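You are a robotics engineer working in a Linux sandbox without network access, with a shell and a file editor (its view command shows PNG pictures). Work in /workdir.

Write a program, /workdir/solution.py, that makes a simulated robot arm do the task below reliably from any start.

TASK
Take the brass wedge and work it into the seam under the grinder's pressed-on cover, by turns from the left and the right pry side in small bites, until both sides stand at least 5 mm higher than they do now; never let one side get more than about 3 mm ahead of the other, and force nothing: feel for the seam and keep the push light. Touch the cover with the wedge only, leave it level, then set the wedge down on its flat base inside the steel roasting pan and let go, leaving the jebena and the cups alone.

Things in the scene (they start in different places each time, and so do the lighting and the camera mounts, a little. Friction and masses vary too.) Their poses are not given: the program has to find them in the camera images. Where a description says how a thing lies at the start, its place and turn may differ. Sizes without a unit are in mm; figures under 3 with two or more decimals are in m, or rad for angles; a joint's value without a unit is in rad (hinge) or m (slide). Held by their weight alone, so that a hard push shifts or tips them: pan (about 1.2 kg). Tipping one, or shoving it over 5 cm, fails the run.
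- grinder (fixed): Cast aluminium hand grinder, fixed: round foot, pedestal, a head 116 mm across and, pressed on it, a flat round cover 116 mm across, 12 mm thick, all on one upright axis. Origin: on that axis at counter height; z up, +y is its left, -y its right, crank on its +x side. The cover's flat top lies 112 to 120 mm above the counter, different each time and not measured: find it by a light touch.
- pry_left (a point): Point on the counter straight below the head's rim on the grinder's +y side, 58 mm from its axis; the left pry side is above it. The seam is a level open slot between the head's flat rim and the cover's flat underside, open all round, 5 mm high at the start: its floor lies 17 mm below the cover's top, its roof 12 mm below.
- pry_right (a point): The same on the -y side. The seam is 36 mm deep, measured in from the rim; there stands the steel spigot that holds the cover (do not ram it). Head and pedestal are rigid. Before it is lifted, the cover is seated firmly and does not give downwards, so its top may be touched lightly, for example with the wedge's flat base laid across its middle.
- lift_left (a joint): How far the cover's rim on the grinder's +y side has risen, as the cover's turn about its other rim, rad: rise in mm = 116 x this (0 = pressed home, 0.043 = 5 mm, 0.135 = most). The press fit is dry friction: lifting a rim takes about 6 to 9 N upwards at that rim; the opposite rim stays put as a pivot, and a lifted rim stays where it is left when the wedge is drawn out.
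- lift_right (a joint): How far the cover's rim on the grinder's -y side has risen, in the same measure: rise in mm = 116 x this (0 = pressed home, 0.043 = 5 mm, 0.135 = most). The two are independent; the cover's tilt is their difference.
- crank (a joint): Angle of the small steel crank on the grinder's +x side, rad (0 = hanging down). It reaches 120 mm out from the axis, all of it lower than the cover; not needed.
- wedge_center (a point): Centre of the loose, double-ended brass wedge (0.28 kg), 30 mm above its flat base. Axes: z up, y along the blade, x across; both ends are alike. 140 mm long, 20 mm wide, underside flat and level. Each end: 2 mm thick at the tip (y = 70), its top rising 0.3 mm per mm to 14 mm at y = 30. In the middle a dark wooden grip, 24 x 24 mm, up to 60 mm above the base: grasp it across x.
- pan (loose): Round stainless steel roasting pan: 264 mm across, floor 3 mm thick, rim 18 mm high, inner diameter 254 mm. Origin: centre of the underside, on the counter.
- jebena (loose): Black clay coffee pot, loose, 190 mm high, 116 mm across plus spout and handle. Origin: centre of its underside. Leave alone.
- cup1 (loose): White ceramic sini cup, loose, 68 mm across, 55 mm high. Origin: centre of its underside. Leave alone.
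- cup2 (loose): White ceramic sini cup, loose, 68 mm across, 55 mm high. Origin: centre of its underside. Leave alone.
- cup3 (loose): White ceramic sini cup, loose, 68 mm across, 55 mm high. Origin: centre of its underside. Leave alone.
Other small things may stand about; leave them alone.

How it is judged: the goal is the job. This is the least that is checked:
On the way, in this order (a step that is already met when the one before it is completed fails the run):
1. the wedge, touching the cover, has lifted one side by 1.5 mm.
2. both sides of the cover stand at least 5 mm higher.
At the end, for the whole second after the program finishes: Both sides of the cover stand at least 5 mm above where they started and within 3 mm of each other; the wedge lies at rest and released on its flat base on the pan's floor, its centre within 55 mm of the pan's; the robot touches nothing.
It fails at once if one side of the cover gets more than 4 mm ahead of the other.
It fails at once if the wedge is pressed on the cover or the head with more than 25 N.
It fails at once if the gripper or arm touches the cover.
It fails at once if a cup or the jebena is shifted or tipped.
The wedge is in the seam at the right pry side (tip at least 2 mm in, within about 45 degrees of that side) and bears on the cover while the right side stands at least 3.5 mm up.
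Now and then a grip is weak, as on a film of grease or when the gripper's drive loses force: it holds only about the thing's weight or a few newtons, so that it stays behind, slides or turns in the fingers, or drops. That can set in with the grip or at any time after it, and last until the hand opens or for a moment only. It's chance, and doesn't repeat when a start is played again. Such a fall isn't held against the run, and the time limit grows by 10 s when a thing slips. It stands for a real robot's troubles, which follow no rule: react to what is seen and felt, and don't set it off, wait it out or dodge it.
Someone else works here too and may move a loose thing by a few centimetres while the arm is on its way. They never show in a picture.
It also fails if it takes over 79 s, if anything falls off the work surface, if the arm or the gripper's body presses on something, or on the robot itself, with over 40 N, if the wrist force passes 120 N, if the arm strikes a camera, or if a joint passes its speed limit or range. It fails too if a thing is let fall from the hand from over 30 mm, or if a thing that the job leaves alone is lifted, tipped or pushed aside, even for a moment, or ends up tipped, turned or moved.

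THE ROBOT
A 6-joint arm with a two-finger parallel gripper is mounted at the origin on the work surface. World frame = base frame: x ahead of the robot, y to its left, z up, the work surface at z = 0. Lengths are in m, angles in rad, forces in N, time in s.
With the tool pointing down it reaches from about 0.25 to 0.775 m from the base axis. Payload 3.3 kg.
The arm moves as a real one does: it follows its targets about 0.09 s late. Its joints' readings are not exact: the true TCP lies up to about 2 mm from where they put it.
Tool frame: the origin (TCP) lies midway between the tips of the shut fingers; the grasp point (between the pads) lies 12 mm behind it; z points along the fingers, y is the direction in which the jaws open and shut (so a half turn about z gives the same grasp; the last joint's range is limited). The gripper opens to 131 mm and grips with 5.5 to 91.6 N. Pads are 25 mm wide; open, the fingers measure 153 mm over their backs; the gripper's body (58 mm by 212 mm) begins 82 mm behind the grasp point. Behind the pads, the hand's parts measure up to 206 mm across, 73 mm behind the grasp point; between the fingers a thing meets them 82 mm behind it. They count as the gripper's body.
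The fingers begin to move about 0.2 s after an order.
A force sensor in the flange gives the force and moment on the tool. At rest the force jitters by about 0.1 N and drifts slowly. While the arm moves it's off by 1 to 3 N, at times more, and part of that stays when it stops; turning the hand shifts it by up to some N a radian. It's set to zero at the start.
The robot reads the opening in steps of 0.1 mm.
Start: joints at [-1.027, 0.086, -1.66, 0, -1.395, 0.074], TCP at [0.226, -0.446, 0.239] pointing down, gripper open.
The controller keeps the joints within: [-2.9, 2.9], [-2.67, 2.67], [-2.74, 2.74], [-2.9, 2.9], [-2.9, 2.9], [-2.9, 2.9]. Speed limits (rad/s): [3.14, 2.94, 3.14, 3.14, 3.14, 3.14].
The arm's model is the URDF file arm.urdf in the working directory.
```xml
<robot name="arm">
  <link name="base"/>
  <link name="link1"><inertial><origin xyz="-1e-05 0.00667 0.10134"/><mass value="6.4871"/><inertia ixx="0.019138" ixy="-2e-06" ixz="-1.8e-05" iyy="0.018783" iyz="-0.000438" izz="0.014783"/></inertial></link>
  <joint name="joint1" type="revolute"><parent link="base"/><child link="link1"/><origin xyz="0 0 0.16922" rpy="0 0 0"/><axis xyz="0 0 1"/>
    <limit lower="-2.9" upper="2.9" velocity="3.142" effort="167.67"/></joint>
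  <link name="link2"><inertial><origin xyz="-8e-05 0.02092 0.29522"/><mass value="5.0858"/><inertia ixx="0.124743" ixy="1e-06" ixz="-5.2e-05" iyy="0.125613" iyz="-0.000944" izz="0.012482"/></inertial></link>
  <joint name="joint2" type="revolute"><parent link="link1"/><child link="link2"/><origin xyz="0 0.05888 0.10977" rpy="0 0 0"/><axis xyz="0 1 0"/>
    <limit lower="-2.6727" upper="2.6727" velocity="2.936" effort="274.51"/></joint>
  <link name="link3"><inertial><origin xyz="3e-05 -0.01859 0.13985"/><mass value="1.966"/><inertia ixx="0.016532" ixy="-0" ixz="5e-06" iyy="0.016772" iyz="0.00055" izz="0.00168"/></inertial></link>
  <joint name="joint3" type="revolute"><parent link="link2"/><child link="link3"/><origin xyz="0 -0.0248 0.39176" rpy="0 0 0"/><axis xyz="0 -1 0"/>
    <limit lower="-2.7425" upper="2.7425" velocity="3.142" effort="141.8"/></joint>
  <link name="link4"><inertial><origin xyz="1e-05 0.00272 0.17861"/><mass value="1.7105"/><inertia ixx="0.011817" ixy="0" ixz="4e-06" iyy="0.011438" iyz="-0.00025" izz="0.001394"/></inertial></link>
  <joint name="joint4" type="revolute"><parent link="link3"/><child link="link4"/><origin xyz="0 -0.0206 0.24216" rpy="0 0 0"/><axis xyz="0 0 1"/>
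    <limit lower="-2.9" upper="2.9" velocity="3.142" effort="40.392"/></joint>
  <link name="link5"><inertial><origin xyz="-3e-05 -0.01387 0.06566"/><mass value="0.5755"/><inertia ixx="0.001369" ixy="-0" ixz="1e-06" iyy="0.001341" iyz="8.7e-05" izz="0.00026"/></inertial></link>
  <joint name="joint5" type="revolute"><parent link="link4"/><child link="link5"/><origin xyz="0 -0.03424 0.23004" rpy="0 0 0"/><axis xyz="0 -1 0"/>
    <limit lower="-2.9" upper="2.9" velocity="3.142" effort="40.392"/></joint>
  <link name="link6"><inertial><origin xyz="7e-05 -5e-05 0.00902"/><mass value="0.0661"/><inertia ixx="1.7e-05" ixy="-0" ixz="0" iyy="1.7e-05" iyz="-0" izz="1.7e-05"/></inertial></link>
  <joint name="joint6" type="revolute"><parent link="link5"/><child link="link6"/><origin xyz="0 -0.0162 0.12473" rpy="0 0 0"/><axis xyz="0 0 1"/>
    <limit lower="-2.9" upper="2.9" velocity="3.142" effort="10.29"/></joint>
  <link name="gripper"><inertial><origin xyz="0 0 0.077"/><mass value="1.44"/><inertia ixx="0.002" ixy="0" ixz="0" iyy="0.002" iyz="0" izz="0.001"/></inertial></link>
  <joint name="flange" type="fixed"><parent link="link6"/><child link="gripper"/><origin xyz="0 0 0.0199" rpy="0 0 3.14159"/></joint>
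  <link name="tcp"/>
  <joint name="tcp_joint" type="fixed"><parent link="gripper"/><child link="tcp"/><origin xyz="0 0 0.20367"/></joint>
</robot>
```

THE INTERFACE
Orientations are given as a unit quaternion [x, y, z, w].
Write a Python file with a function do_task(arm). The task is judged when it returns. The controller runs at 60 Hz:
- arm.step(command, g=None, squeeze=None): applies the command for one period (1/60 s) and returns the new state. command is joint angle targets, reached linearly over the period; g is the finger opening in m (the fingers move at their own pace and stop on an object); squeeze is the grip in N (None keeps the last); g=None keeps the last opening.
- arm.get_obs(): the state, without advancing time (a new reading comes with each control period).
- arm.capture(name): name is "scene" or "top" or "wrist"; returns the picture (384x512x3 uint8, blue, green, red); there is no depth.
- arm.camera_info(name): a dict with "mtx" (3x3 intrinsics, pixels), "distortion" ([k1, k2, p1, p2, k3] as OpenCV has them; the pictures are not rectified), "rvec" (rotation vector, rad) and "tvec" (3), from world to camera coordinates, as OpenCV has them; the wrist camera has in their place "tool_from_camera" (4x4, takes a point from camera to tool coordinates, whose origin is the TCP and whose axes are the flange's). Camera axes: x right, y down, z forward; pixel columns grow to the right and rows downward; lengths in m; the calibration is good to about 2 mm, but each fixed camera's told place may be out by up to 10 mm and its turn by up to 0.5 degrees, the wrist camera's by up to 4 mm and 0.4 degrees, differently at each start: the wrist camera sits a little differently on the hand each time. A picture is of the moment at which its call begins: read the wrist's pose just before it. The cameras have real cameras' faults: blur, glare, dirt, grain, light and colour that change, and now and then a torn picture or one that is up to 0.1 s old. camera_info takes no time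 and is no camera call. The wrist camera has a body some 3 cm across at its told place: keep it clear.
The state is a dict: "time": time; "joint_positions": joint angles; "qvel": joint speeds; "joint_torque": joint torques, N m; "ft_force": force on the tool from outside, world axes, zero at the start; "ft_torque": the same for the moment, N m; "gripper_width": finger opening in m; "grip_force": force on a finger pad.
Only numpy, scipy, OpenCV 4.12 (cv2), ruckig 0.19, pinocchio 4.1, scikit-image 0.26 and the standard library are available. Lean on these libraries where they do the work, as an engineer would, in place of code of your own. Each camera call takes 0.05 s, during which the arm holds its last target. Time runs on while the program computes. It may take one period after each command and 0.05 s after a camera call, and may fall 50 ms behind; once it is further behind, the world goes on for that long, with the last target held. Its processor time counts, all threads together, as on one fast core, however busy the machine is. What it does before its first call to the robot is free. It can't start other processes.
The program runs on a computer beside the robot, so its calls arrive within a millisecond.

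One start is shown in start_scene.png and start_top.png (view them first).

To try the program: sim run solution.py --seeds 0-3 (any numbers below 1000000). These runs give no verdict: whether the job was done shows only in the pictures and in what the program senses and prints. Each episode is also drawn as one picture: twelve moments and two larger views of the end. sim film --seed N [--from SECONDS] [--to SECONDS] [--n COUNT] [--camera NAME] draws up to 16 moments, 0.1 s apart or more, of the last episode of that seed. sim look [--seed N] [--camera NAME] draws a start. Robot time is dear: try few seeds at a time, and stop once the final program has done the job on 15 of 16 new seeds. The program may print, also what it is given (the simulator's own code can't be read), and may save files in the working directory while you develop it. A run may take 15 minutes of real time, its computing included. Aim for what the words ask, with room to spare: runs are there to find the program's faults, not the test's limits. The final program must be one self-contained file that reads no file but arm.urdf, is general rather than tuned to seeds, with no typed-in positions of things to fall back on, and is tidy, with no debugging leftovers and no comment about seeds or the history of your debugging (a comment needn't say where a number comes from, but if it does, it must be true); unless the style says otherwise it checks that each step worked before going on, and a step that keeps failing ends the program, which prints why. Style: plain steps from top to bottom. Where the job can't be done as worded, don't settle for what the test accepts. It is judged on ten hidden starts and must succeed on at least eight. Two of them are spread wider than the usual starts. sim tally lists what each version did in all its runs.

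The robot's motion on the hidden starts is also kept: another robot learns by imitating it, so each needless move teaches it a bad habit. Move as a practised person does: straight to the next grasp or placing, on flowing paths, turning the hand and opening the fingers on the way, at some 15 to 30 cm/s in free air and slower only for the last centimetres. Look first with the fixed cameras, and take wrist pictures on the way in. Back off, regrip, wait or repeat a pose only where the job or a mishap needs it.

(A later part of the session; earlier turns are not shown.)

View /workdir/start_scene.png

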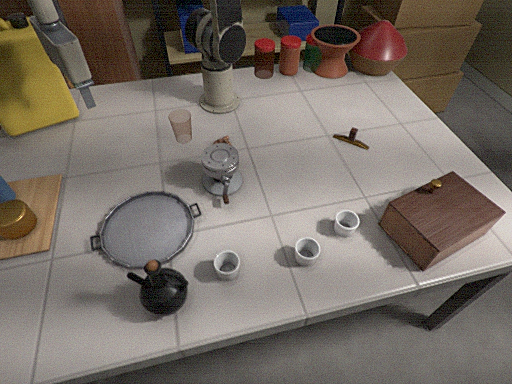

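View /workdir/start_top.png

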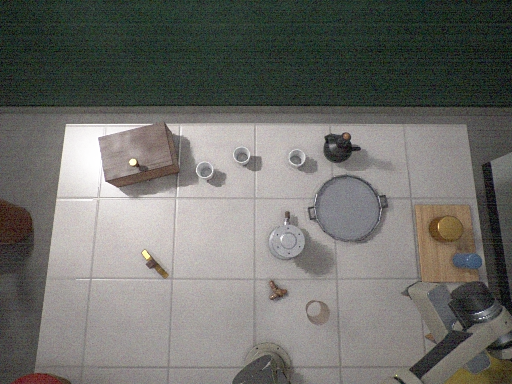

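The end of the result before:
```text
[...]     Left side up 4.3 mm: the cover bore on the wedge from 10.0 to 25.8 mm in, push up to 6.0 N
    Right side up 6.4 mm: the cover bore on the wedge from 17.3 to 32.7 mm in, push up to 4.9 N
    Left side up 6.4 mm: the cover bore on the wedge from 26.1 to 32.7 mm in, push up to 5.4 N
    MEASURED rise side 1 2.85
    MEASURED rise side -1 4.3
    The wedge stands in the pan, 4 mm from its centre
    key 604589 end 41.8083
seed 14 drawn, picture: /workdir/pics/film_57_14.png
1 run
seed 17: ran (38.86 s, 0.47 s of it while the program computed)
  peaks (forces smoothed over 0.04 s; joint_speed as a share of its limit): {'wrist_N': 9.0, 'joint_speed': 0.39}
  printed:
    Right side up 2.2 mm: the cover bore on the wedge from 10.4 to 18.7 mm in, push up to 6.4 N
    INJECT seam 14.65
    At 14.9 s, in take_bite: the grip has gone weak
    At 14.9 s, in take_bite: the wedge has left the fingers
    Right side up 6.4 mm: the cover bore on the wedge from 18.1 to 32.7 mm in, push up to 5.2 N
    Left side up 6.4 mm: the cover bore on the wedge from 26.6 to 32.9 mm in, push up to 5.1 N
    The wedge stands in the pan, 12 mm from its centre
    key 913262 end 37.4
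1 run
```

```bash
cd /workdir && source dev/run.fn; run 18 "['carry']"; ls -t pics | head -3
```

View /workdir/pics/film_58_17.png

```text
seed 18: ran (47.46 s, 0.49 s of it while the program computed)
  peaks (forces smoothed over 0.04 s; joint_speed as a share of its limit): {'wrist_N': 10.98, 'joint_speed': 0.43}; upsets: ['wedge was moved 35 mm at 3.5 s']
  printed:
    INJECT carry 6.325
    At 6.5 s, in touch_cover: the grip has gone weak
    At 6.7 s, in touch_cover: the wedge has left the fingers
    Left side up 2.2 mm: the cover bore on the wedge from 10.1 to 18.6 mm in, push up to 6.0 N
    Right side up 4.3 mm: the cover bore on the wedge from 10.4 to 25.7 mm in, push up to 6.0 N
    Left side up 6.4 mm: the cover bore on the wedge from 18.6 to 32.7 mm in, push up to 5.9 N
    Right side up 6.4 mm: the cover bore on the wedge from 25.4 to 32.6 mm in, push up to 6.0 N
    The wedge stands in the pan, 19 mm from its centre
    key 803085 end 45.9667
1 run
film_59_18.png
film_58_17.png
film_57_14.png
```

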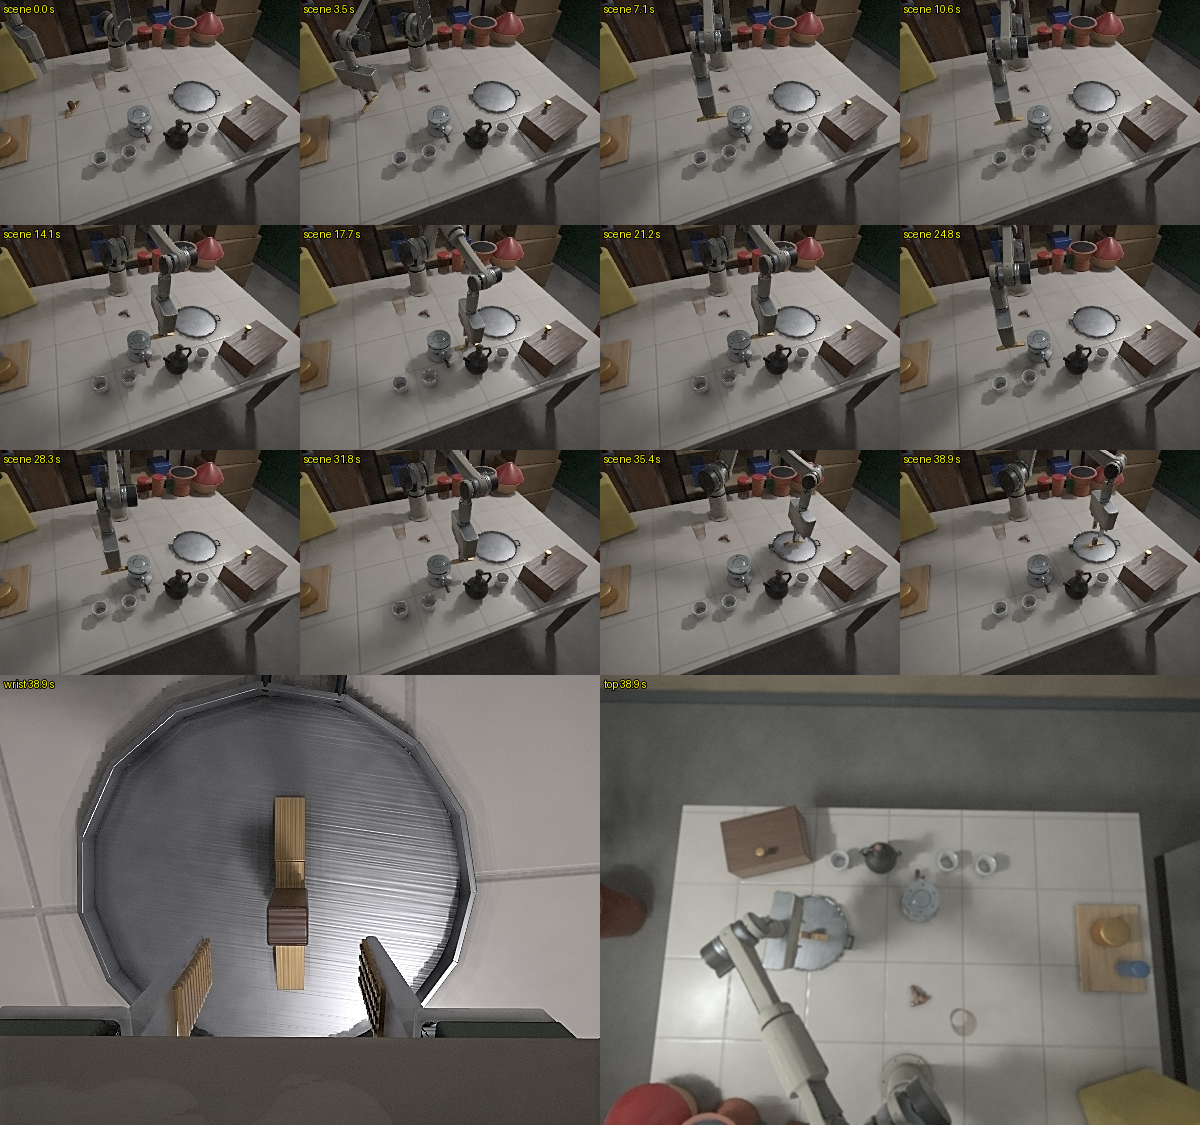

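```bash
cd /workdir && md5sum solution.py && sim run solution.py --seeds 100-103 | tee -a dev/final_out.txt
```

```text
d024eefc7ee96ea6d99d5034e3dd7f22  solution.py
seed 100: ran (33.25 s, 0.1 s of it while the program computed)
  peaks (forces smoothed over 0.04 s; joint_speed as a share of its limit): {'wrist_N': 8.01, 'joint_speed': 0.4}
  printed:
    Left side up 2.2 mm: the cover bore on the wedge from 10.5 to 18.6 mm in, push up to 5.8 N
    Right side up 4.3 mm: the cover bore on the wedge from 10.2 to 25.6 mm in, push up to 6.1 N
    Left side up 6.4 mm: the cover bore on the wedge from 18.1 to 32.7 mm in, push up to 5.3 N
    Right side up 6.4 mm: the cover bore on the wedge from 25.2 to 32.6 mm in, push up to 6.2 N
    The wedge stands in the pan, 4 mm from its centre
seed 101: ran (32.65 s, 0.07 s of it while the program computed)
  peaks (forces smoothed over 0.04 s; joint_speed as a share of its limit): {'wrist_N': 9.38, 'joint_speed': 0.29}
  printed:
    Left side up 2.2 mm: the cover bore on the wedge from 9.5 to 18.6 mm in, push up to 7.5 N
    Right side up 4.3 mm: the cover bore on the wedge from 10.6 to 25.6 mm in, push up to 6.7 N
    Left side up 6.4 mm: the cover bore on the wedge from 18.5 to 32.7 mm in, push up to 6.1 N
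    Right side up 6.4 mm: the cover bore on the wedge from 25.4 to 32.6 mm in, push up to 6.5 N
    The wedge stands in the pan, 7 mm from its centre
seed 102: ran (30.88 s, 0.12 s of it while the program computed)
  peaks (forces smoothed over 0.04 s; joint_speed as a share of its limit): {'wrist_N': 10.35, 'joint_speed': 0.4}; upsets: ['wedge was moved 26 mm at 0.8 s']
  printed:
    Right side up 2.2 mm: the cover bore on the wedge from 10.2 to 18.8 mm in, push up to 6.1 N
    Left side up 4.3 mm: the cover bore on the wedge from 10.6 to 25.6 mm in, push up to 5.4 N
    Right side up 6.4 mm: the cover bore on the wedge from 18.5 to 32.7 mm in, push up to 6.2 N
    Left side up 6.4 mm: the cover bore on the wedge from 25.4 to 32.7 mm in, push up to 5.5 N
    The wedge stands in the pan, 15 mm from its centre
seed 103: ran (35.73 s, 0.06 s of it while the program computed)
  peaks (forces smoothed over 0.04 s; joint_speed as a share of its limit): {'wrist_N': 11.24, 'joint_speed': 0.24}; upsets: ['wedge was moved 18 mm at 2.6 s']
  printed:
    Left side up 2.2 mm: the cover bore on the wedge from 10.5 to 18.5 mm in, push up to 5.6 N
    Right side up 4.3 mm: the cover bore on the wedge from 10.9 to 25.6 mm in, push up to 6.4 N
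    Left side up 6.4 mm: the cover bore on the wedge from 18.7 to 32.7 mm in, push up to 6.2 N
    Right side up 6.4 mm: the cover bore on the wedge from 25.4 to 32.7 mm in, push up to 6.1 N
    The wedge stands in the pan, 11 mm from its centre
seed 100 drawn, picture: /workdir/pics/film_63_100.png
seed 101 drawn, picture: /workdir/pics/film_63_101.png
seed 102 drawn, picture: /workdir/pics/film_63_102.png
seed 103 drawn, picture: /workdir/pics/film_63_103.png
4 run
```

View /workdir/pics/film_63_103.png

```bash
cd /workdir && sim run solution.py --seeds 104-107 | tee -a dev/final_out.txt
```

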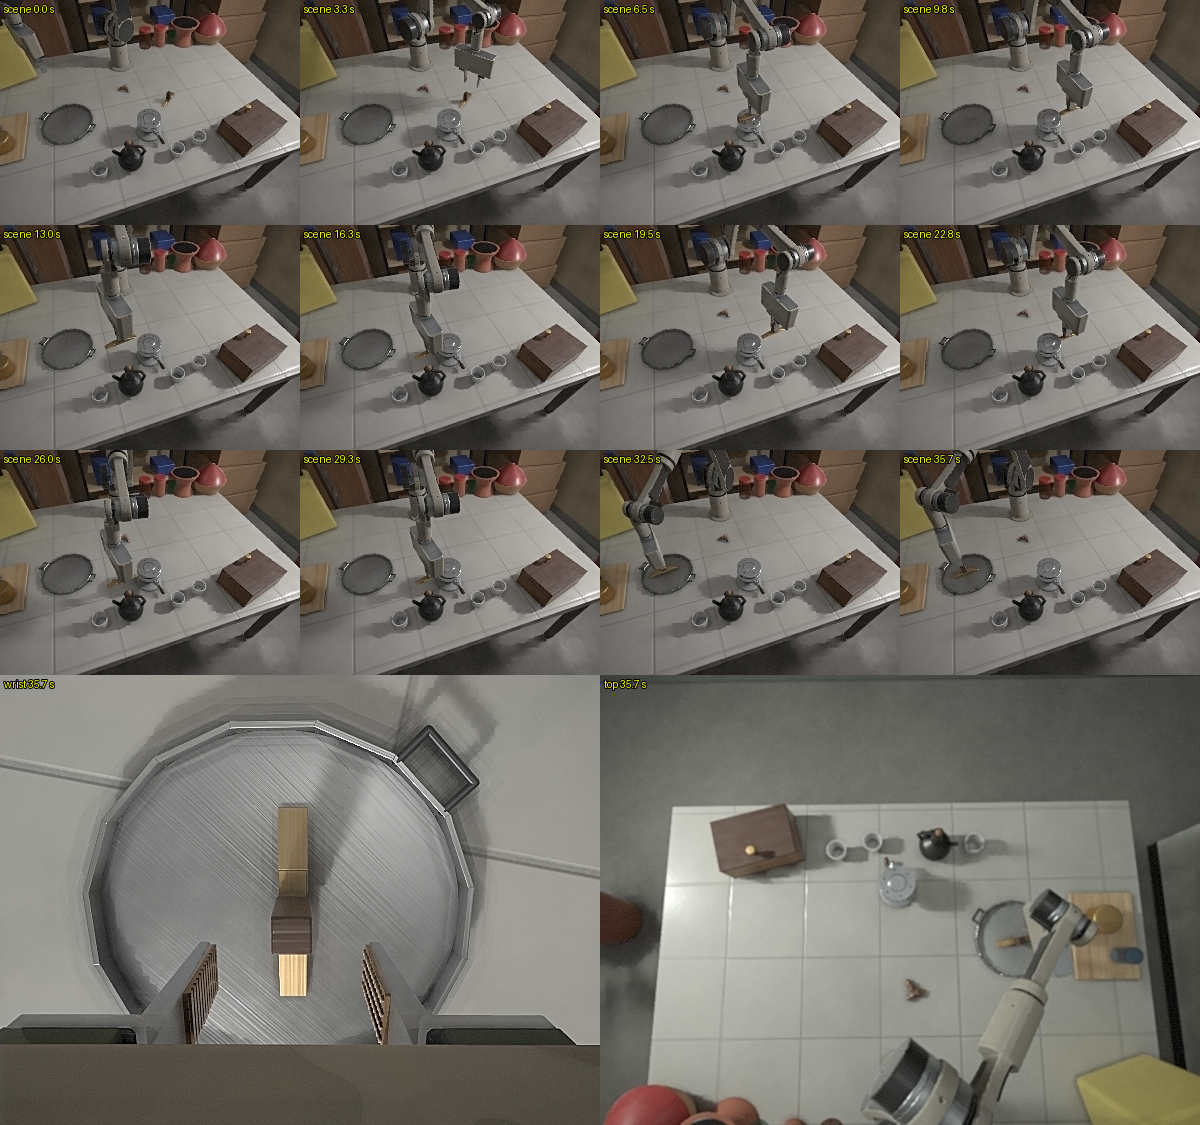

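```text
seed 104: ran (30.5 s, 0.1 s of it while the program computed)
  peaks (forces smoothed over 0.04 s; joint_speed as a share of its limit): {'wrist_N': 7.65, 'joint_speed': 0.4}
  printed:
    Right side up 2.2 mm: the cover bore on the wedge from 10.3 to 18.6 mm in, push up to 6.8 N
    Left side up 4.3 mm: the cover bore on the wedge from 10.4 to 25.6 mm in, push up to 6.8 N
    Right side up 6.4 mm: the cover bore on the wedge from 18.4 to 32.7 mm in, push up to 6.5 N
    Left side up 6.4 mm: the cover bore on the wedge from 25.4 to 32.6 mm in, push up to 6.6 N
    The wedge stands in the pan, 13 mm from its centre
seed 105: ran (31.21 s, 0.17 s of it while the program computed)
  peaks (forces smoothed over 0.04 s; joint_speed as a share of its limit): {'wrist_N': 15.52, 'joint_speed': 0.58}; upsets: ['wedge was moved 29 mm at 1.6 s']
  printed:
    Right side up 2.2 mm: the cover bore on the wedge from 10.9 to 18.8 mm in, push up to 6.3 N
    Left side up 4.3 mm: the cover bore on the wedge from 9.9 to 25.5 mm in, push up to 5.1 N
    Right side up 6.4 mm: the cover bore on the wedge from 18.4 to 32.7 mm in, push up to 6.6 N
    Left side up 6.4 mm: the cover bore on the wedge from 25.1 to 32.6 mm in, push up to 5.0 N
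    The wedge stands in the pan, 3 mm from its centre
seed 106: ran (31.33 s, 0.12 s of it while the program computed)
  peaks (forces smoothed over 0.04 s; joint_speed as a share of its limit): {'wrist_N': 11.8, 'joint_speed': 0.54}
  printed:
    Right side up 2.2 mm: the cover bore on the wedge from 11.0 to 18.8 mm in, push up to 6.5 N
    Left side up 4.3 mm: the cover bore on the wedge from 9.7 to 25.7 mm in, push up to 5.2 N
    Right side up 6.4 mm: the cover bore on the wedge from 18.1 to 32.7 mm in, push up to 6.9 N
    Left side up 6.4 mm: the cover bore on the wedge from 25.3 to 32.8 mm in, push up to 5.6 N
    The wedge stands in the pan, 9 mm from its centre
seed 107: ran (31.0 s, 0.13 s of it while the program computed)
  peaks (forces smoothed over 0.04 s; joint_speed as a share of its limit): {'wrist_N': 12.13, 'joint_speed': 0.3}
  printed:
    Right side up 2.2 mm: the cover bore on the wedge from 10.0 to 18.6 mm in, push up to 6.4 N
    Left side up 4.3 mm: the cover bore on the wedge from 10.7 to 25.5 mm in, push up to 7.2 N
    Right side up 6.4 mm: the cover bore on the wedge from 18.5 to 32.7 mm in, push up to 6.5 N
    Left side up 6.4 mm: the cover bore on the wedge from 25.4 to 32.6 mm in, push up to 6.3 N
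    The wedge stands in the pan, 9 mm from its centre
seed 104 drawn, picture: /workdir/pics/film_67_104.png
seed 105 drawn, picture: /workdir/pics/film_67_105.png
seed 106 drawn, picture: /workdir/pics/film_67_106.png
seed 107 drawn, picture: /workdir/pics/film_67_107.png
4 run
```

```bash
cd /workdir && sim run solution.py --seeds 108-111 | tee -a dev/final_out.txt
```

```text
seed 108: ran (36.66 s, 0.09 s of it while the program computed)
  peaks (forces smoothed over 0.04 s; joint_speed as a share of its limit): {'wrist_N': 8.39, 'joint_speed': 0.28}; upsets: ['wedge was moved 27 mm at 2.8 s']
  printed:
    Left side up 2.2 mm: the cover bore on the wedge from 9.8 to 18.6 mm in, push up to 6.5 N
    Right side up 4.3 mm: the cover bore on the wedge from 11.3 to 25.5 mm in, push up to 6.3 N
    Left side up 6.4 mm: the cover bore on the wedge from 18.7 to 32.7 mm in, push up to 6.3 N
    Right side up 6.4 mm: the cover bore on the wedge from 25.3 to 32.5 mm in, push up to 6.3 N
    The wedge stands in the pan, 3 mm from its centre
seed 109: ran (31.02 s, 0.08 s of it while the program computed)
  peaks (forces smoothed over 0.04 s; joint_speed as a share of its limit): {'wrist_N': 7.81, 'joint_speed': 0.47}
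  printed:
    Right side up 2.2 mm: the cover bore on the wedge from 11.2 to 18.5 mm in, push up to 5.9 N
    Left side up 4.3 mm: the cover bore on the wedge from 10.2 to 25.6 mm in, push up to 6.1 N
    Right side up 6.4 mm: the cover bore on the wedge from 18.7 to 32.7 mm in, push up to 5.6 N
    Left side up 6.4 mm: the cover bore on the wedge from 25.4 to 32.6 mm in, push up to 6.0 N
    The wedge stands in the pan, 19 mm from its centre
seed 110: ran (2.23 s, 0.42 s of it while the program computed)
  peaks (forces smoothed over 0.04 s; joint_speed as a share of its limit): {'wrist_N': 0.02, 'joint_speed': 0.0}
  printed:
    Stopped: the fixed cameras do not show the grinder, the pan and the wedge
seed 111: ran (30.45 s, 0.1 s of it while the program computed)
  peaks (forces smoothed over 0.04 s; joint_speed as a share of its limit): {'wrist_N': 11.24, 'joint_speed': 0.36}
  printed:
    Right side up 2.2 mm: the cover bore on the wedge from 10.1 to 18.6 mm in, push up to 6.4 N
    Left side up 4.3 mm: the cover bore on the wedge from 9.5 to 25.5 mm in, push up to 6.5 N
    Right side up 6.4 mm: the cover bore on the wedge from 18.4 to 32.7 mm in, push up to 6.0 N
    Left side up 6.4 mm: the cover bore on the wedge from 25.3 to 32.7 mm in, push up to 5.7 N
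    The wedge stands in the pan, 13 mm from its centre
seed 108 drawn, picture: /workdir/pics/film_71_108.png
seed 109 drawn, picture: /workdir/pics/film_71_109.png
seed 111 drawn, picture: /workdir/pics/film_71_111.png
4 run
```

```bash
cd /workdir && sim look --seed 110 --camera top; sim look --seed 110 --camera scene; cat dev/grab.py; cat dev/sv.py; ls data | head -80
```

```text
picture: /workdir/pics/look_5.png
picture: /workdir/pics/look_6.png
import numpy as np, pickle, os, time
def do_task(arm):
    d={'obs':arm.get_obs()}
    for n in ('top','scene','wrist'):
        d[n+'_info']=arm.camera_info(n)
        d[n]=[arm.capture(n) for _ in range(2 if n!='wrist' else 1)]
    key=int(abs(d['top_info']['tvec'][0]*1e7+d['top_info']['tvec'][1]*1e6))%10**7
    print('key',key)
    pickle.dump(d,open(f'/workdir/data/grab_{key}.pkl','wb'))
import pickle,sys,time
exec(open('solution.py').read())
for s in range(24):
    d=pickle.load(open(f'data/g{s}.pkl','rb')); o=''
    for k in (0,1):
        top=View(d['top'][k],d['top_info']); sc=View(d['scene'][k],d['scene_info']); t=time.process_time()
        m=find_wedge((top,sc),WORK_CENTRE,WORK_HALF); g=find_grinder(top,sc); p,ps=find_pan(top,WORK_CENTRE,WORK_HALF)
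        o+=' | w %.2f %.2f d %.0f pan %.2f yaw %.0f t %.2f'%(m[0][0],m[1][0],1e3*np.linalg.norm(m[0][1]-m[1][1]),ps,np.degrees(nearest(g[1],0,2*np.pi)),time.process_time()-t)
    print(s,o)
e1.pkl
g0.pkl
g1.pkl
g10.pkl
g11.pkl
g12.pkl
g13.pkl
g14.pkl
g15.pkl
g16.pkl
g17.pkl
g18.pkl
g19.pkl
g2.pkl
g20.pkl
g21.pkl
g22.pkl
g23.pkl
g3.pkl
g4.pkl
g5.pkl
g6.pkl
g7.pkl
g8.pkl
g9.pkl
id.pkl
r0.pkl
r1.pkl
r10.pkl
r11.pkl
r12.pkl
r13.pkl
r14.pkl
r15.pkl
r16.pkl
r17.pkl
r18.pkl
r2.pkl
r20.pkl
r3.pkl
r4.pkl
r5.pkl
r6.pkl
r7.pkl
r8.pkl
r9.pkl
```

View /workdir/pics/look_5.png

View /workdir/pics/look_6.png

```bash
cd /workdir && sim run dev/grab.py --seeds 110; ls data/grab_*; mv data/grab_*.pkl data/g110.pkl
```

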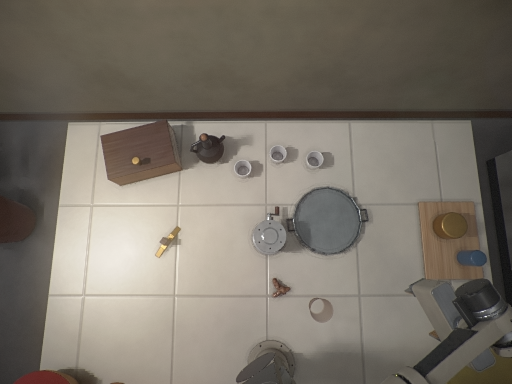

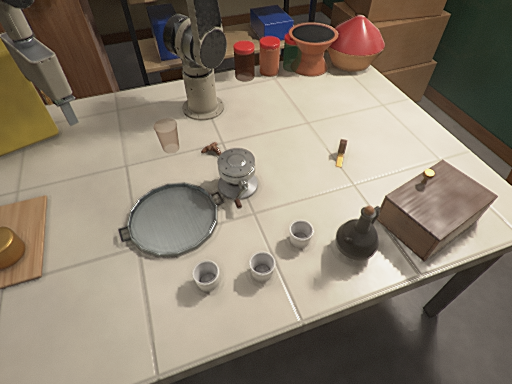

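```text
seed 110: ran (1.55 s)
  peaks (forces smoothed over 0.04 s; joint_speed as a share of its limit): {'wrist_N': 0.02, 'joint_speed': 0.0}
  printed:
    key 957450
1 run
data/grab_957450.pkl
```

```bash
cd /workdir && cat > dev/sv2.py <<'E'
import pickle,sys,time
exec(open('solution.py').read())
for s in sys.argv[1:]:
    d=pickle.load(open(f'data/g{s}.pkl','rb'))
    for k in (0,1):
        top=View(d['top'][k],d['top_info']); sc=View(d['scene'][k],d['scene_info'])
        m=find_wedge((top,sc),WORK_CENTRE,WORK_HALF); g=find_grinder(top,sc); p,ps=find_pan(top,WORK_CENTRE,WORK_HALF)
        z=.116
        plan, second = (Plan(view, WORK_CENTRE, WORK_HALF, z, 0.003) for view in (top, sc))
        c=(COVER_RADIUS,.025); a=plan.ring_score(c); b=cv2.dilate(second.ring_score(c), np.ones((17, 17)))
        ce,scq=plan.peak(a+b); 
        scr=find_screws(Plan(top, ce, 0.07, z, 0.0012), ce, 0.006, HALF_TURN / 3)
        print(s,k,'wedge',[(round(x[0],2),x[1].round(3)) for x in m],'pan',round(ps,2),'grinder',ce.round(3),round(scq,2),round(float(a.max()),2),None if scr is None else (scr[0].round(3),round(np.degrees(scr[1]),1),round(scr[2],3)), None if g is None else round(np.degrees(nearest(g[1],0,2*np.pi))))
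E
python dev/sv2.py 110 $(seq 0 23)
```

```text
110 0 wedge [(np.float64(0.7), array([0.428, 0.392])), (np.float64(0.74), array([0.46 , 0.392]))] pan 0.64 grinder [0.46 0.  ] 0.76 0.42 None None
110 1 wedge [(np.float64(0.7), array([0.428, 0.392])), (np.float64(0.74), array([0.46 , 0.392]))] pan 0.64 grinder [0.46 0.  ] 0.76 0.42 None None
0 0 wedge [(np.float64(0.82), array([ 0.544, -0.32 ])), (np.float64(0.83), array([ 0.52 , -0.332]))] pan 0.56 grinder [ 0.496 -0.105] 1.22 0.64 (array([ 0.495, -0.106]), np.float64(43.4), np.float64(1.0)) -17
0 1 wedge [(np.float64(0.82), array([ 0.544, -0.32 ])), (np.float64(0.82), array([ 0.524, -0.32 ]))] pan 0.56 grinder [ 0.496 -0.105] 1.23 0.64 (array([ 0.495, -0.106]), np.float64(43.4), np.float64(1.0)) -17
1 0 wedge [(np.float64(0.76), array([0.584, 0.324])), (np.float64(0.66), array([0.6  , 0.312]))] pan 0.64 grinder [0.595 0.06 ] 1.03 0.41 (array([0.595, 0.061]), np.float64(15.4), np.float64(0.996)) 15
1 1 wedge [(np.float64(0.76), array([0.584, 0.324])), (np.float64(0.66), array([0.6  , 0.312]))] pan 0.64 grinder [0.595 0.06 ] 1.03 0.4 (array([0.595, 0.061]), np.float64(15.4), np.float64(0.997)) 15
2 0 wedge [(np.float64(0.85), array([ 0.552, -0.336])), (np.float64(0.85), array([ 0.548, -0.332]))] pan 0.61 grinder [ 0.562 -0.027] 0.95 0.45 (array([ 0.564, -0.029]), np.float64(45.9), np.float64(1.003)) -14
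2 1 wedge [(np.float64(0.85), array([ 0.552, -0.336])), (np.float64(0.85), array([ 0.548, -0.332]))] pan 0.61 grinder [ 0.562 -0.027] 0.95 0.46 (array([ 0.564, -0.03 ]), np.float64(45.7), np.float64(1.0)) -14
3 0 wedge [(np.float64(0.83), array([ 0.504, -0.236])), (np.float64(0.83), array([ 0.5  , -0.236]))] pan 0.66 grinder [0.559 0.057] 1.05 0.43 (array([0.559, 0.059]), np.float64(3.0), np.float64(1.009)) 3
3 1 wedge [(np.float64(0.84), array([ 0.504, -0.236])), (np.float64(0.83), array([ 0.5  , -0.236]))] pan 0.66 grinder [0.559 0.057] 1.05 0.43 (array([0.559, 0.059]), np.float64(3.0), np.float64(1.009)) 3
4 0 wedge [(np.float64(0.8), array([0.564, 0.256])), (np.float64(0.8), array([0.556, 0.268]))] pan 0.64 grinder [ 0.505 -0.075] 1.18 0.51 (array([ 0.507, -0.076]), np.float64(45.1), np.float64(0.997)) -15
4 1 wedge [(np.float64(0.8), array([0.564, 0.256])), (np.float64(0.81), array([0.556, 0.268]))] pan 0.64 grinder [ 0.505 -0.075] 1.19 0.51 (array([ 0.507, -0.076]), np.float64(45.1), np.float64(0.997)) -15
5 0 wedge [(np.float64(0.8), array([0.592, 0.26 ])), (np.float64(0.81), array([0.592, 0.256]))] pan 0.65 grinder [0.607 0.033] 0.88 0.39 (array([0.609, 0.032]), np.float64(51.9), np.float64(0.99)) -8
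5 1 wedge [(np.float64(0.8), array([0.592, 0.26 ])), (np.float64(0.81), array([0.592, 0.256]))] pan 0.65 grinder [0.607 0.033] 0.9 0.39 (array([0.609, 0.032]), np.float64(51.9), np.float64(0.99)) -8
6 0 wedge [(np.float64(0.78), array([0.408, 0.256])), (np.float64(0.77), array([0.416, 0.26 ]))] pan 0.62 grinder [ 0.505 -0.138] 1.14 0.51 (array([ 0.506, -0.138]), np.float64(55.8), np.float64(1.003)) -4
6 1 wedge [(np.float64(0.76), array([0.408, 0.256])), (np.float64(0.76), array([0.416, 0.26 ]))] pan 0.62 grinder [ 0.505 -0.138] 1.17 0.53 (array([ 0.506, -0.138]), np.float64(56.0), np.float64(1.003)) -4
7 0 wedge [(np.float64(0.81), array([0.48, 0.38])), (np.float64(0.8), array([0.48 , 0.392]))] pan 0.7 grinder [ 0.583 -0.057] 1.09 0.45 (array([ 0.584, -0.06 ]), np.float64(50.9), np.float64(0.996)) -9
7 1 wedge [(np.float64(0.81), array([0.48, 0.38])), (np.float64(0.81), array([0.48 , 0.392]))] pan 0.7 grinder [ 0.583 -0.06 ] 1.09 0.44 (array([ 0.584, -0.06 ]), np.float64(50.9), np.float64(0.997)) -9
8 0 wedge [(np.float64(0.83), array([0.584, 0.224])), (np.float64(0.83), array([0.6 , 0.22]))] pan 0.62 grinder [ 0.499 -0.012] 1.12 0.53 (array([ 0.499, -0.01 ]), np.float64(9.5), np.float64(1.001)) 10
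8 1 wedge [(np.float64(0.82), array([0.584, 0.224])), (np.float64(0.83), array([0.6 , 0.22]))] pan 0.62 grinder [ 0.499 -0.012] 1.13 0.54 (array([ 0.499, -0.01 ]), np.float64(9.5), np.float64(1.0)) 10
9 0 wedge [(np.float64(0.82), array([ 0.556, -0.4  ])), (np.float64(0.83), array([ 0.544, -0.396]))] pan 0.69 grinder [ 0.613 -0.06 ] 1.06 0.48 (array([ 0.616, -0.061]), np.float64(9.4), np.float64(1.005)) 9
9 1 wedge [(np.float64(0.82), array([ 0.556, -0.4  ])), (np.float64(0.82), array([ 0.544, -0.396]))] pan 0.7 grinder [ 0.613 -0.06 ] 1.05 0.46 (array([ 0.616, -0.061]), np.float64(9.3), np.float64(1.003)) 9
10 0 wedge [(np.float64(0.86), array([ 0.432, -0.288])), (np.float64(0.87), array([ 0.428, -0.292]))] pan 0.61 grinder [ 0.454 -0.093] 1.09 0.54 (array([ 0.454, -0.093]), np.float64(47.5), np.float64(1.004)) -12
10 1 wedge [(np.float64(0.87), array([ 0.432, -0.288])), (np.float64(0.87), array([ 0.428, -0.292]))] pan 0.62 grinder [ 0.454 -0.093] 1.09 0.54 (array([ 0.454, -0.093]), np.float64(47.5), np.float64(1.004)) -12
11 0 wedge [(np.float64(0.8), array([ 0.448, -0.312])), (np.float64(0.78), array([ 0.448, -0.336]))] pan 0.66 grinder [ 0.535 -0.036] 0.95 0.35 (array([ 0.535, -0.039]), np.float64(44.2), np.float64(0.994)) -16
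11 1 wedge [(np.float64(0.8), array([ 0.448, -0.312])), (np.float64(0.79), array([ 0.448, -0.336]))] pan 0.64 grinder [ 0.532 -0.036] 0.98 0.38 (array([ 0.535, -0.039]), np.float64(44.2), np.float64(0.994)) -16
12 0 wedge [(np.float64(0.84), array([ 0.432, -0.252])), (np.float64(0.84), array([ 0.436, -0.268]))] pan 0.62 grinder [0.559 0.075] 0.9 0.45 (array([0.561, 0.074]), np.float64(48.6), np.float64(0.995)) -11
12 1 wedge [(np.float64(0.84), array([ 0.432, -0.252])), (np.float64(0.84), array([ 0.436, -0.268]))] pan 0.62 grinder [0.559 0.075] 0.91 0.45 (array([0.561, 0.074]), np.float64(48.5), np.float64(0.995)) -11
13 0 wedge [(np.float64(0.79), array([ 0.44 , -0.284])), (np.float64(0.8), array([ 0.428, -0.288]))] pan 0.65 grinder [0.607 0.054] 0.91 0.37 (array([0.609, 0.053]), np.float64(52.0), np.float64(1.005)) -8
13 1 wedge [(np.float64(0.8), array([ 0.44 , -0.284])), (np.float64(0.8), array([ 0.428, -0.288]))] pan 0.65 grinder [0.607 0.051] 0.93 0.39 (array([0.609, 0.053]), np.float64(51.9), np.float64(1.004)) -8
14 0 wedge [(np.float64(0.81), array([ 0.416, -0.356])), (np.float64(0.73), array([ 0.416, -0.364]))] pan 0.68 grinder [ 0.619 -0.021] 0.95 0.48 (array([ 0.621, -0.022]), np.float64(12.8), np.float64(1.003)) 13
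14 1 wedge [(np.float64(0.8), array([ 0.416, -0.356])), (np.float64(0.72), array([ 0.416, -0.364]))] pan 0.67 grinder [ 0.619 -0.021] 0.98 0.46 (array([ 0.621, -0.022]), np.float64(12.8), np.float64(1.002)) 13
15 0 wedge [(np.float64(0.83), array([ 0.484, -0.392])), (np.float64(0.81), array([ 0.484, -0.4  ]))] pan 0.7 grinder [0.619 0.051] 1.08 0.49 (array([0.621, 0.052]), np.float64(44.3), np.float64(1.006)) -16
15 1 wedge [(np.float64(0.83), array([ 0.484, -0.392])), (np.float64(0.82), array([ 0.484, -0.4  ]))] pan 0.7 grinder [0.619 0.051] 1.07 0.49 (array([0.621, 0.052]), np.float64(44.3), np.float64(1.006)) -16
16 0 wedge [(np.float64(0.81), array([ 0.392, -0.28 ])), (np.float64(0.81), array([ 0.412, -0.264]))] pan 0.64 grinder [ 0.493 -0.117] 0.93 0.45 (array([ 0.491, -0.118]), np.float64(54.5), np.float64(1.008)) -5
16 1 wedge [(np.float64(0.8), array([ 0.392, -0.28 ])), (np.float64(0.8), array([ 0.416, -0.268]))] pan 0.64 grinder [ 0.493 -0.117] 0.91 0.44 (array([ 0.491, -0.118]), np.float64(54.6), np.float64(1.008)) -5
17 0 wedge [(np.float64(0.82), array([ 0.32 , -0.348])), (np.float64(0.83), array([ 0.348, -0.36 ]))] pan 0.63 grinder [ 0.58  -0.027] 1.1 0.46 (array([ 0.582, -0.028]), np.float64(55.4), np.float64(0.996)) -5
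17 1 wedge [(np.float64(0.82), array([ 0.32 , -0.348])), (np.float64(0.83), array([ 0.348, -0.36 ]))] pan 0.63 grinder [ 0.58  -0.027] 1.1 0.46 (array([ 0.582, -0.028]), np.float64(55.4), np.float64(0.996)) -5
18 0 wedge [(np.float64(0.81), array([0.492, 0.38 ])), (np.float64(0.82), array([0.504, 0.376]))] pan 0.6 grinder [ 0.448 -0.036] 1.0 0.44 (array([ 0.448, -0.04 ]), np.float64(45.6), np.float64(0.997)) -14
18 1 wedge [(np.float64(0.81), array([0.492, 0.38 ])), (np.float64(0.82), array([0.504, 0.376]))] pan 0.6 grinder [ 0.448 -0.036] 1.0 0.44 (array([ 0.448, -0.04 ]), np.float64(45.7), np.float64(0.997)) -14
19 0 wedge [(np.float64(0.82), array([0.58, 0.32])), (np.float64(0.82), array([0.56 , 0.332]))] pan 0.71 grinder [ 0.526 -0.06 ] 1.07 0.46 (array([ 0.525, -0.059]), np.float64(45.2), np.float64(0.997)) -15
19 1 wedge [(np.float64(0.83), array([0.58, 0.32])), (np.float64(0.83), array([0.56 , 0.332]))] pan 0.71 grinder [ 0.526 -0.06 ] 1.08 0.47 (array([ 0.525, -0.059]), np.float64(45.3), np.float64(0.997)) -15
20 0 wedge [(np.float64(0.81), array([0.388, 0.34 ])), (np.float64(0.81), array([0.392, 0.348]))] pan 0.64 grinder [0.604 0.081] 1.1 0.46 (array([0.604, 0.082]), np.float64(1.1), np.float64(1.006)) 1
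20 1 wedge [(np.float64(0.81), array([0.388, 0.34 ])), (np.float64(0.81), array([0.392, 0.348]))] pan 0.66 grinder [0.604 0.081] 1.09 0.45 (array([0.604, 0.082]), np.float64(1.1), np.float64(1.005)) 1
21 0 wedge [(np.float64(0.81), array([ 0.604, -0.256])), (np.float64(0.8), array([ 0.596, -0.268]))] pan 0.75 grinder [0.52  0.096] 0.97 0.41 (array([0.522, 0.096]), np.float64(45.6), np.float64(1.008)) -14
21 1 wedge [(np.float64(0.81), array([ 0.604, -0.256])), (np.float64(0.8), array([ 0.596, -0.268]))] pan 0.75 grinder [0.52  0.096] 0.97 0.41 (array([0.522, 0.096]), np.float64(45.6), np.float64(1.009)) -14
22 0 wedge [(np.float64(0.86), array([ 0.536, -0.244])), (np.float64(0.86), array([ 0.532, -0.24 ]))] pan 0.63 grinder [ 0.538 -0.036] 0.95 0.44 (array([ 0.539, -0.036]), np.float64(4.6), np.float64(0.999)) 5
22 1 wedge [(np.float64(0.87), array([ 0.536, -0.244])), (np.float64(0.86), array([ 0.532, -0.24 ]))] pan 0.61 grinder [ 0.538 -0.036] 0.93 0.42 (array([ 0.539, -0.036]), np.float64(4.6), np.float64(0.999)) 5
23 0 wedge [(np.float64(0.8), array([0.396, 0.392])), (np.float64(0.8), array([0.388, 0.42 ]))] pan 0.63 grinder [0.61 0.06] 0.99 0.47 (array([0.61 , 0.062]), np.float64(46.3), np.float64(1.004)) -14
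23 1 wedge [(np.float64(0.8), array([0.396, 0.396])), (np.float64(0.8), array([0.388, 0.42 ]))] pan 0.63 grinder [0.61 0.06] 0.99 0.46 (array([0.61 , 0.062]), np.float64(46.3), np.float64(1.004)) -14
```

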